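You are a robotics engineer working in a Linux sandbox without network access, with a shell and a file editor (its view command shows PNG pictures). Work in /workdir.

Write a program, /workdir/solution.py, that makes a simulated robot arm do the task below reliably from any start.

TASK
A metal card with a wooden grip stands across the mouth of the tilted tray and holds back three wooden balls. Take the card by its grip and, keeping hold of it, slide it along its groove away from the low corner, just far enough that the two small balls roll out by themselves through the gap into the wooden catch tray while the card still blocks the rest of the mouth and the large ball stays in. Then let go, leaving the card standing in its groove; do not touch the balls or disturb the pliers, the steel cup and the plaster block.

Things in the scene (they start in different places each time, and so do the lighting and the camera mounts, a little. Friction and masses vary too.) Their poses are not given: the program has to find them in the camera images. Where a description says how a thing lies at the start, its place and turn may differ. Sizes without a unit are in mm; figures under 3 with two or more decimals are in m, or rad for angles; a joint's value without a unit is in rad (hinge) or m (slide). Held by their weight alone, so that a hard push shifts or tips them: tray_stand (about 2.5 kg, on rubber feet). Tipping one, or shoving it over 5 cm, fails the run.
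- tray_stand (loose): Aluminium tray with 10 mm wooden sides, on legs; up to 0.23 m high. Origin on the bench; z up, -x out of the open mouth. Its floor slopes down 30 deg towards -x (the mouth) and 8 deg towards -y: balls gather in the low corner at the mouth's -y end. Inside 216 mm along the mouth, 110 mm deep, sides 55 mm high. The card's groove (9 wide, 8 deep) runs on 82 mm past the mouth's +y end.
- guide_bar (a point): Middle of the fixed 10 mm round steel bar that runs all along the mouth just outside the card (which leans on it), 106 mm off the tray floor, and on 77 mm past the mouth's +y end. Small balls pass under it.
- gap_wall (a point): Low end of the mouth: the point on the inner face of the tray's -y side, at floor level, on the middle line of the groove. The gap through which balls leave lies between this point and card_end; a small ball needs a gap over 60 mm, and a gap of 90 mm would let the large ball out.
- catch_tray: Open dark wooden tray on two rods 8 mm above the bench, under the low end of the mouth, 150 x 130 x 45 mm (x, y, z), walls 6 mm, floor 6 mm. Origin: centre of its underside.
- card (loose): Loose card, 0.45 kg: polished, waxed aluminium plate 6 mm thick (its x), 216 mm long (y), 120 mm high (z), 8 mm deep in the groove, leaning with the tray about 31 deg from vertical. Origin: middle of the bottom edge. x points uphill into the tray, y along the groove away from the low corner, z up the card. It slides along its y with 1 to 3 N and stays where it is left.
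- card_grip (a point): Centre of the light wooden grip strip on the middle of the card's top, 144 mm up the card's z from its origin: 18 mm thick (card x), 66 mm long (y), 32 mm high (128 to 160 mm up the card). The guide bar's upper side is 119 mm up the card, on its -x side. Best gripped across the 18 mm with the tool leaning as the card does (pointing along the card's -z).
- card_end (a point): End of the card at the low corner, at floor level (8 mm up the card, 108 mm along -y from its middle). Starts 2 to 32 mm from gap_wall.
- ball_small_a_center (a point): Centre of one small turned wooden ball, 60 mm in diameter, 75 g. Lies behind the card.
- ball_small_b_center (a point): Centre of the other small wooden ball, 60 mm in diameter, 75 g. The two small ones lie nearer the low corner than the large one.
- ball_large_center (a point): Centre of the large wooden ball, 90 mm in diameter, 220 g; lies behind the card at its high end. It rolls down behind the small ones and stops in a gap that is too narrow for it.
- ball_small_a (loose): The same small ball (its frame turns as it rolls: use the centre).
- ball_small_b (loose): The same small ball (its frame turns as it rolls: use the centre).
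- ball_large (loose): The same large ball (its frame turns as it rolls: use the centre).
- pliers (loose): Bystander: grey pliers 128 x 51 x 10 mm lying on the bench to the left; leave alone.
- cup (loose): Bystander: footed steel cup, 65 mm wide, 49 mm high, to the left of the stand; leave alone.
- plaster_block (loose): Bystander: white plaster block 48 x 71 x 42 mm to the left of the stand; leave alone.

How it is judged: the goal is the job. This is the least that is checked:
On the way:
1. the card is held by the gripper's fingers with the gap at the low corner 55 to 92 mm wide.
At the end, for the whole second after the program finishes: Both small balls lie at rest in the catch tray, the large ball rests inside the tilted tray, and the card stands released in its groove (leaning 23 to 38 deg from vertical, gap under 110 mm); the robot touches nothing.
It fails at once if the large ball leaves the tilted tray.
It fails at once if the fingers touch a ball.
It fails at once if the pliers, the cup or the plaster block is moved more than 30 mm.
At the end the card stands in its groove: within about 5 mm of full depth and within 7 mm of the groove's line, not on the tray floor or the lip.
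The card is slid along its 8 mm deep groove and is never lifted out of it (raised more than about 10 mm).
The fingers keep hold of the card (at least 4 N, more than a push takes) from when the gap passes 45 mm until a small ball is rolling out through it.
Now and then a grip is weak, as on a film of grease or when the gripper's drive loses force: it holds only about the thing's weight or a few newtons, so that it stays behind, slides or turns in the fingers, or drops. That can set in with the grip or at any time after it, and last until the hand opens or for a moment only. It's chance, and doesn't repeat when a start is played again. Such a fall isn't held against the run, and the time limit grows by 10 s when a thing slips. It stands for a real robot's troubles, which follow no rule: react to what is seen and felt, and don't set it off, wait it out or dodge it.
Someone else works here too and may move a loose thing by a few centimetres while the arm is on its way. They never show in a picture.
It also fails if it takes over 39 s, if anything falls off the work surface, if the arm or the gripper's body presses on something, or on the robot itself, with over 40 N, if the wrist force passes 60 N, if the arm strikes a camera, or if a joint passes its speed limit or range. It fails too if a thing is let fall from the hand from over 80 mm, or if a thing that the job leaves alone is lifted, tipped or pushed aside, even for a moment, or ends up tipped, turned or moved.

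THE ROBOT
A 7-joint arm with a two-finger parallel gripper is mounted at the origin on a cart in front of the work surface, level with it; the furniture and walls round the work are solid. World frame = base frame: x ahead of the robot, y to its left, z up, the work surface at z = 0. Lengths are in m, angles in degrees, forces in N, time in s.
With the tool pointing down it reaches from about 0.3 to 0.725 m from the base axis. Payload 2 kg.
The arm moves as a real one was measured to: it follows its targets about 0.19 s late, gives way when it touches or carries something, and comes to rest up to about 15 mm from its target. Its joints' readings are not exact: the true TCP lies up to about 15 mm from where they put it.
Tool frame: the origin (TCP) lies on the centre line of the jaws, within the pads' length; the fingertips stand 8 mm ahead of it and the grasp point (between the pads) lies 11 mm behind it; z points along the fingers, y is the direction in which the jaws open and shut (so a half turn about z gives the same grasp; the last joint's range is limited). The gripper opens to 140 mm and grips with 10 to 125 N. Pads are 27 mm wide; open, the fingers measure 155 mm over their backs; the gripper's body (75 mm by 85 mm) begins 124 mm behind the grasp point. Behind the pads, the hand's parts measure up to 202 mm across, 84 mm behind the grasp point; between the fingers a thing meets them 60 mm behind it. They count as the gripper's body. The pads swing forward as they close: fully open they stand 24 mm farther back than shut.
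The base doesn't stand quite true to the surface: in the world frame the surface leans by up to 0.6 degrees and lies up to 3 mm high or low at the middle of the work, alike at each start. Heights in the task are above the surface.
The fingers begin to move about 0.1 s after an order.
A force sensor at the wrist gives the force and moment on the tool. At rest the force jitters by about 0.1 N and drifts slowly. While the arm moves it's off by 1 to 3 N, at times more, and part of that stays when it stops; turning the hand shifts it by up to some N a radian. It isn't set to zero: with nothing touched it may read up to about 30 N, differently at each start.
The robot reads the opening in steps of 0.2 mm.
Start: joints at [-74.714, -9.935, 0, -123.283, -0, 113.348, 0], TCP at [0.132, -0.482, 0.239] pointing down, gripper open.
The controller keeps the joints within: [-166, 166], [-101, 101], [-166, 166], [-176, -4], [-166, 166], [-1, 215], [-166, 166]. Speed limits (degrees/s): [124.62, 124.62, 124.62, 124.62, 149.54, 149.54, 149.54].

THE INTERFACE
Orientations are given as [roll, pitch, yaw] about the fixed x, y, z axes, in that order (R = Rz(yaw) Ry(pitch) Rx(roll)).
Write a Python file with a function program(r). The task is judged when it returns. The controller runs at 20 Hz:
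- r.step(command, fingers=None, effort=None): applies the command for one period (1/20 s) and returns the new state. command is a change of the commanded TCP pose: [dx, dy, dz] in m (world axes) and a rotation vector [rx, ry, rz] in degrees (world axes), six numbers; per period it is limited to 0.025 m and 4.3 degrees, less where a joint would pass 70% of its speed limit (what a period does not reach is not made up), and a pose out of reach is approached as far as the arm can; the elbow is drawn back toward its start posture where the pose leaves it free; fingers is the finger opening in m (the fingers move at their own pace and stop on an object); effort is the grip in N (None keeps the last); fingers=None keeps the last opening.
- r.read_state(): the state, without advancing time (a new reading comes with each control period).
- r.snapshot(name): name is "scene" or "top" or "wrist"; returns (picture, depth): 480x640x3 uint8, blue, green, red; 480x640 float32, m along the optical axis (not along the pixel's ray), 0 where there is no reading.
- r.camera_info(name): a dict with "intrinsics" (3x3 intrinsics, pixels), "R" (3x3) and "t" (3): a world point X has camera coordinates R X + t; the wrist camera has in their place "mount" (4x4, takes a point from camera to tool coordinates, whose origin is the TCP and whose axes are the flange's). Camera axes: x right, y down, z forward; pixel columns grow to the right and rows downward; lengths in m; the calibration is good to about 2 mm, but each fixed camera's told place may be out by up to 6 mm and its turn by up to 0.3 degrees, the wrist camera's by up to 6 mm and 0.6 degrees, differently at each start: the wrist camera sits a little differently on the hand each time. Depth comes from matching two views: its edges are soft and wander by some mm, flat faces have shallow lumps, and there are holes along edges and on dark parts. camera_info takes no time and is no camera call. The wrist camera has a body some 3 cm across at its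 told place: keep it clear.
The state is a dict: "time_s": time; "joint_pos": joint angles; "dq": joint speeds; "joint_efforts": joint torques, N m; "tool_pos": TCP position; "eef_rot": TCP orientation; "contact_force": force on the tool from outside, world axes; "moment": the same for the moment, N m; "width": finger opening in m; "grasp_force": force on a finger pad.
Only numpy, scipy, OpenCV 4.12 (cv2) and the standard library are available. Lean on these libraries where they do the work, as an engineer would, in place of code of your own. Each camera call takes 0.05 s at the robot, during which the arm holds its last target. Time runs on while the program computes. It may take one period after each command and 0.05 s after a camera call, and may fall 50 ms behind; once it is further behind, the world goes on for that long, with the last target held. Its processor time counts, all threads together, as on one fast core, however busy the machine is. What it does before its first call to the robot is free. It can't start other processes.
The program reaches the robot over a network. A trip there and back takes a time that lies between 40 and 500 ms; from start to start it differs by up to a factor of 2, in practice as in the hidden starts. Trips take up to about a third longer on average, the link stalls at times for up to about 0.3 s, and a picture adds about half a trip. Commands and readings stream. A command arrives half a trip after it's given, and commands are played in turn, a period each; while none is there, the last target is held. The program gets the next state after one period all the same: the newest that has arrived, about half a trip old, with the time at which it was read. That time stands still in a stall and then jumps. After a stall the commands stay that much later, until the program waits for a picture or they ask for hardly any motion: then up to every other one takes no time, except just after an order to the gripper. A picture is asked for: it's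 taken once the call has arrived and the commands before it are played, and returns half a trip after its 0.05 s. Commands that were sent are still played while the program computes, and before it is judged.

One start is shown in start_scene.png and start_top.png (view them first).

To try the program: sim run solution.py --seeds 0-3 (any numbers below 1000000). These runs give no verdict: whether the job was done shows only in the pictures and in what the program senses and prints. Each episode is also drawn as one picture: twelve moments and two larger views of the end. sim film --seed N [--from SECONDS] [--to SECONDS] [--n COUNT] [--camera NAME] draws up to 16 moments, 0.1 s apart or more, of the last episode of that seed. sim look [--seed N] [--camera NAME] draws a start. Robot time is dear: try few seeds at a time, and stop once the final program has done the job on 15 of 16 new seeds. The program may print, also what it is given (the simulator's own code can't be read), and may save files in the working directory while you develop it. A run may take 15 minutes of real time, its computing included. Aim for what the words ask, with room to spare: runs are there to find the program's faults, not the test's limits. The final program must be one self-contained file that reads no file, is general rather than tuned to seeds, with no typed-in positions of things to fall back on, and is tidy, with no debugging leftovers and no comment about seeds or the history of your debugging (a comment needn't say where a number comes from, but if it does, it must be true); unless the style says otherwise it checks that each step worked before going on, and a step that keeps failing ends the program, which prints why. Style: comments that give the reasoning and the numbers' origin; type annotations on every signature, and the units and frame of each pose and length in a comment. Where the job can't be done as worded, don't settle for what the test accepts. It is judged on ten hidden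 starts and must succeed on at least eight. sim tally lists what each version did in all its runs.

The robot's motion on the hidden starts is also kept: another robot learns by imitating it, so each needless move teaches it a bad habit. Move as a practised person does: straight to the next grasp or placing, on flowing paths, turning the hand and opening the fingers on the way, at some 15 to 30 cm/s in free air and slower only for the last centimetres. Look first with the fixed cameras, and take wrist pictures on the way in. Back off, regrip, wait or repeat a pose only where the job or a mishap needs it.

View /workdir/start_scene.png

View /workdir/start_top.png

```bash
cd /workdir; ls -la; sim --help; sim run --help; sim look --help; sim film --help; nproc; python3 -V
```

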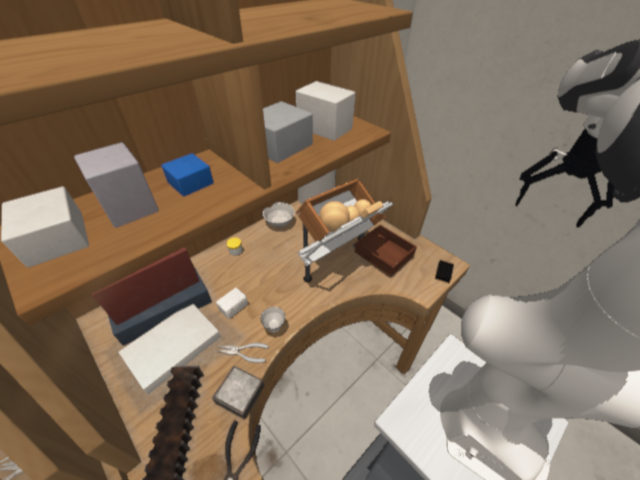

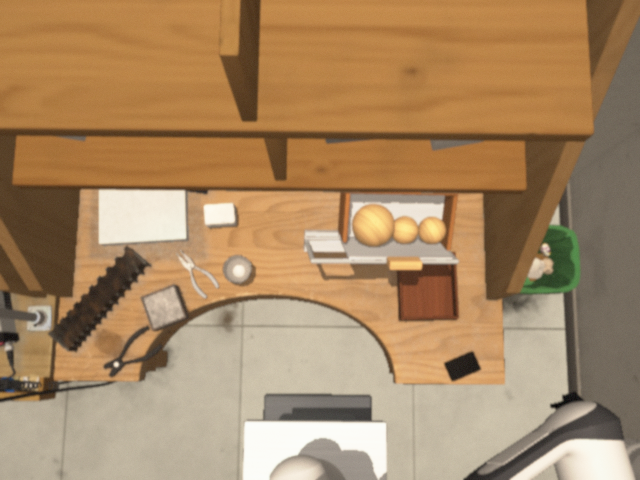

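```text
total 768
drwxr-xr-x  3 agent agent   4096 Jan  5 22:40 .
drwxr-xr-x 23 root  root    4096 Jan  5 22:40 ..
drwxr-xr-x  2 agent agent   4096 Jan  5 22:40 pics
-rw-r--r--  1 agent agent 338842 Jan  1  1970 start_scene.png
-rw-r--r--  1 agent agent 433331 Jan  1  1970 start_top.png
usage: sim [-h] {run,look,film,tally} ...

positional arguments:
  {run,look,film,tally}

options:
  -h, --help            show this help message and exit
usage: sim run [-h] [--seeds SEEDS] [--film] program

positional arguments:
  program

options:
  -h, --help     show this help message and exit
  --seeds SEEDS
  --film
usage: sim look [-h] [--seed SEED] [--camera CAMERA]

options:
  -h, --help       show this help message and exit
  --seed SEED
  --camera CAMERA
usage: sim film [-h] [--seed SEED] [--from START] [--to STOP] [--n N]
                [--camera CAMERA]

options:
  -h, --help       show this help message and exit
  --seed SEED
  --from START
  --to STOP
  --n N
  --camera CAMERA
4
Python 3.13.15
```

```bash
cd /workdir; mkdir -p data; cat > cap.py <<'E'
import numpy as np, pickle, os, time
def program(r):
    d={}
    d['s0']=r.read_state()
    for n in ('top','scene','wrist'):
        d[n]=r.snapshot(n); d[n+'_i']=r.camera_info(n)
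        print(n,r.read_state()['time_s'],d[n+'_i'])
    print(r.read_state())
    k=int(abs(d['top_i']['t'][0])*1e7)%100000
    pickle.dump(d,open(f'/workdir/data/cap_{k}.pkl','wb')); print('saved',k)
E
sim run cap.py --seeds 0-3; ls data pics; python3 -c "import matplotlib; print(matplotlib.__version__)"; pip list 2>/dev/null
```

```text
seed 0: ran (1.89 s)
  peaks (forces smoothed over 0.04 s; joint_speed as a share of its limit): {'wrist_N': 0.06, 'joint_speed': 0.0}
  printed:
    top 0.1333 {'intrinsics': array([[645.42507653,   0.        , 325.49519592],
           [  0.        , 645.42507653, 251.04984084],
           [  0.        ,   0.        ,   1.        ]]), 'R': array([[ 0.00259191, -0.99998747, -0.00428338],
           [-0.98573727, -0.00183415, -0.16828153],
           [ 0.16827156,  0.00465845, -0.98572967]]), 't': array([0.0123729 , 0.53901739, 1.41237614])}
    scene 0.375 {'intrinsics': array([[318.49075719,   0.        , 320.54836105],
           [  0.        , 318.49075719, 243.20588299],
           [  0.        ,   0.        ,   1.        ]]), 'R': array([[-0.71357558, -0.7003073 , -0.01948272],
           [-0.49777081,  0.52637857, -0.68931112],
           [ 0.4929849 , -0.48217765, -0.72420343]]), 't': array([0.33917508, 0.35485072, 0.6899005 ])}
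    wrist 0.5417 {'intrinsics': array([[508.38635373,   0.        , 321.47185002],
           [  0.        , 508.38635373, 238.10021095],
           [  0.        ,   0.        ,   1.        ]]), 'mount': array([[-6.60759992e-04,  9.75432490e-01,  2.20297572e-01,
            -7.26855298e-02],
           [-9.99999754e-01, -6.96752869e-04,  8.56820909e-05,
             8.42527578e-03],
           [ 2.37070061e-04, -2.20297461e-01,  9.75432710e-01,
            -2.15641092e-01],
           [ 0.00000000e+00,  0.00000000e+00,  0.00000000e+00,
             1.00000000e+00]])}
    {'time_s': 0.5417, 'joint_pos': array([-7.47137045e+01, -9.91741187e+00,  6.68726610e-03, -1.23265081e+02,
           -2.68801291e-04,  1.13358529e+02,  1.47593909e-04]), 'dq': array([ 0.06037407,  0.06879046, -0.0157404 , -0.13335178, -0.11134499,
            0.12369499, -0.0858109 ]), 'joint_efforts': array([  0.08489669, -25.25270377,  -0.06905615,  23.8436483 ,
             0.62844892,   2.54940227,  -0.02935343]), 'tool_pos': array([ 0.13191585, -0.48245071,  0.23919936]), 'eef_rot': array([ 1.79998601e+02, -1.08598018e-02, -7.47071580e+01]), 'contact_force': array([ 2.20024587,  4.01661255, -6.74463509]), 'moment': array([0.13220446, 0.00669112, 0.03246622]), 'grasp_force': 0.0, 'width': 0.13993799999999998}
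    saved 23729
seed 1: ran (1.75 s)
  peaks (forces smoothed over 0.04 s; joint_speed as a share of its limit): {'wrist_N': 0.06, 'joint_speed': 0.0}
  printed:
    top 0.1167 {'intrinsics': array([[645.42507653,   0.        , 325.49519592],
           [  0.        , 645.42507653, 251.04984084],
           [  0.        ,   0.        ,   1.        ]]), 'R': array([[-1.91023797e-02, -9.99813398e-01, -2.87539466e-03],
           [-9.89294987e-01,  1.93174055e-02, -1.44645314e-01],
           [ 1.44673868e-01,  8.15438100e-05, -9.89479391e-01]]), 't': array([0.0059768 , 0.50416512, 1.42043049])}
    scene 0.25 {'intrinsics': array([[318.49075719,   0.        , 320.54836105],
           [  0.        , 318.49075719, 243.20588299],
           [  0.        ,   0.        ,   1.        ]]), 'R': array([[-0.66912539, -0.74312949, -0.00545712],
           [-0.5341729 ,  0.48605685, -0.69167048],
           [ 0.5166532 , -0.45989923, -0.72219261]]), 't': array([0.36606597, 0.37651986, 0.68001557])}
    wrist 0.4167 {'intrinsics': array([[508.38635373,   0.        , 321.47185002],
           [  0.        , 508.38635373, 238.10021095],
           [  0.        ,   0.        ,   1.        ]]), 'mount': array([[-6.60759992e-04,  9.75432490e-01,  2.20297572e-01,
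            -7.26857260e-02],
           [-9.99999754e-01, -6.96752869e-04,  8.56820909e-05,
             8.42651677e-03],
           [ 2.37070061e-04, -2.20297461e-01,  9.75432710e-01,
            -2.15638746e-01],
           [ 0.00000000e+00,  0.00000000e+00,  0.00000000e+00,
             1.00000000e+00]])}
    {'time_s': 0.4167, 'joint_pos': array([-7.47129682e+01, -9.91738486e+00,  7.03730275e-03, -1.23264188e+02,
           -5.57370810e-05,  1.13358051e+02, -2.23073973e-04]), 'dq': array([ 0.04355979, -0.03304241, -0.01758338,  0.1992851 ,  0.04141331,
            0.04968331,  0.08447255]), 'joint_efforts': array([  0.07677456, -25.29861207,  -0.06318171,  23.89340934,
             0.66016916,   2.54428823,  -0.06005196]), 'tool_pos': array([ 0.13192682, -0.48245147,  0.23920577]), 'eef_rot': array([ 1.79998737e+02, -1.12484366e-02, -7.47057907e+01]), 'contact_force': array([ 0.70492313, -3.79318936, -1.86156379]), 'moment': array([ 0.0159019 , -0.00204788,  0.00868578]), 'grasp_force': 0.0, 'width': 0.13993799999999998}
    saved 59767
seed 2: ran (1.84 s)
  peaks (forces smoothed over 0.04 s; joint_speed as a share of its limit): {'wrist_N': 0.06, 'joint_speed': 0.0}
  printed:
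    top 0.2167 {'intrinsics': array([[645.42507653,   0.        , 325.49519592],
           [  0.        , 645.42507653, 251.04984084],
           [  0.        ,   0.        ,   1.        ]]), 'R': array([[-0.02912376, -0.99947639, -0.01409813],
           [-0.98602969,  0.03104033, -0.1636519 ],
           [ 0.16400382,  0.00913501, -0.98641741]]), 't': array([0.01781467, 0.52296185, 1.44107137])}
    scene 0.3667 {'intrinsics': array([[318.49075719,   0.        , 320.54836105],
           [  0.        , 318.49075719, 243.20588299],
           [  0.        ,   0.        ,   1.        ]]), 'R': array([[-6.82471771e-01, -7.30911768e-01, -5.19765342e-04],
           [-5.30520796e-01,  4.95850294e-01, -6.87517397e-01],
           [ 5.02772281e-01, -4.68935469e-01, -7.26167721e-01]]), 't': array([0.33082426, 0.37143624, 0.69393994])}
    wrist 0.5167 {'intrinsics': array([[508.38635373,   0.        , 321.47185002],
           [  0.        , 508.38635373, 238.10021095],
           [  0.        ,   0.        ,   1.        ]]), 'mount': array([[-6.60759992e-04,  9.75432490e-01,  2.20297572e-01,
            -7.26875018e-02],
           [-9.99999754e-01, -6.96752869e-04,  8.56820909e-05,
             8.42291539e-03],
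           [ 2.37070061e-04, -2.20297461e-01,  9.75432710e-01,
            -2.15638503e-01],
           [ 0.00000000e+00,  0.00000000e+00,  0.00000000e+00,
             1.00000000e+00]])}
    {'time_s': 0.5167, 'joint_pos': array([-7.47133789e+01, -9.91630350e+00,  7.43116278e-03, -1.23264544e+02,
            4.13838456e-04,  1.13358730e+02, -2.90424702e-04]), 'dq': array([-0.03085207, -0.07812481,  0.00587578, -0.05096715,  0.09839182,
            0.11809733,  0.11558479]), 'joint_efforts': array([  0.110512  , -25.26559134,  -0.07715376,  23.87644779,
             0.65599043,   2.56548694,  -0.11157925]), 'tool_pos': array([ 0.13192865, -0.48245064,  0.23919442]), 'eef_rot': array([ 1.79999100e+02, -1.04888963e-02, -7.47059322e+01]), 'contact_force': array([-0.21787652, -1.53143916, -5.91587231]), 'moment': array([ 0.02615264, -0.08976889,  0.01174354]), 'grasp_force': 0.0, 'width': 0.13993799999999998}
    saved 78146
seed 3: ran (1.84 s)
  peaks (forces smoothed over 0.04 s; joint_speed as a share of its limit): {'wrist_N': 0.06, 'joint_speed': 0.0}
  printed:
    top 0.1333 {'intrinsics': array([[645.42507653,   0.        , 325.49519592],
           [  0.        , 645.42507653, 251.04984084],
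           [  0.        ,   0.        ,   1.        ]]), 'R': array([[-0.01240659, -0.99986277, -0.01097764],
           [-0.9883668 ,  0.01392673, -0.15145007],
           [ 0.15158217,  0.00897096, -0.98840395]]), 't': array([0.00816781, 0.51928777, 1.44011663])}
    scene 0.3167 {'intrinsics': array([[318.49075719,   0.        , 320.54836105],
           [  0.        , 318.49075719, 243.20588299],
           [  0.        ,   0.        ,   1.        ]]), 'R': array([[-0.66086809, -0.75033377,  0.0158931 ],
           [-0.55273107,  0.47228305, -0.68661276],
           [ 0.5076827 , -0.46254508, -0.72684959]]), 't': array([0.33920425, 0.38415131, 0.69528299])}
    wrist 0.4917 {'intrinsics': array([[508.38635373,   0.        , 321.47185002],
           [  0.        , 508.38635373, 238.10021095],
           [  0.        ,   0.        ,   1.        ]]), 'mount': array([[-6.60759992e-04,  9.75432490e-01,  2.20297572e-01,
            -7.26865825e-02],
           [-9.99999754e-01, -6.96752869e-04,  8.56820909e-05,
             8.42425517e-03],
           [ 2.37070061e-04, -2.20297461e-01,  9.75432710e-01,
            -2.15639362e-01],
           [ 0.00000000e+00,  0.00000000e+00,  0.00000000e+00,
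             1.00000000e+00]])}
    {'time_s': 0.4917, 'joint_pos': array([-7.47132613e+01, -9.91676339e+00,  6.57088024e-03, -1.23264423e+02,
            5.55384430e-04,  1.13359119e+02,  2.07045950e-04]), 'dq': array([-0.00727889,  0.04953831,  0.05419671, -0.08067593,  0.05546437,
            0.08614565, -0.01337942]), 'joint_efforts': array([  0.06764842, -25.26673559,  -0.12733087,  23.88664296,
             0.70423126,   2.51876064,  -0.04726341]), 'tool_pos': array([ 0.13192445, -0.4824559 ,  0.23920004]), 'eef_rot': array([ 1.79999378e+02, -1.14590745e-02, -7.47072156e+01]), 'contact_force': array([1.91168533, 0.04358606, 0.41050242]), 'moment': array([-0.01511672, -0.0373932 ,  0.01234847]), 'grasp_force': 0.0, 'width': 0.13993799999999998}
    saved 81678
4 run
data:
cap_23729.pkl
cap_59767.pkl
cap_78146.pkl
cap_81678.pkl

pics:
Traceback (most recent call last):
  File "<string>", line 1, in <module>
    import matplotlib; print(matplotlib.__version__)
    ^^^^^^^^^^^^^^^^^
ModuleNotFoundError: No module named 'matplotlib'
```

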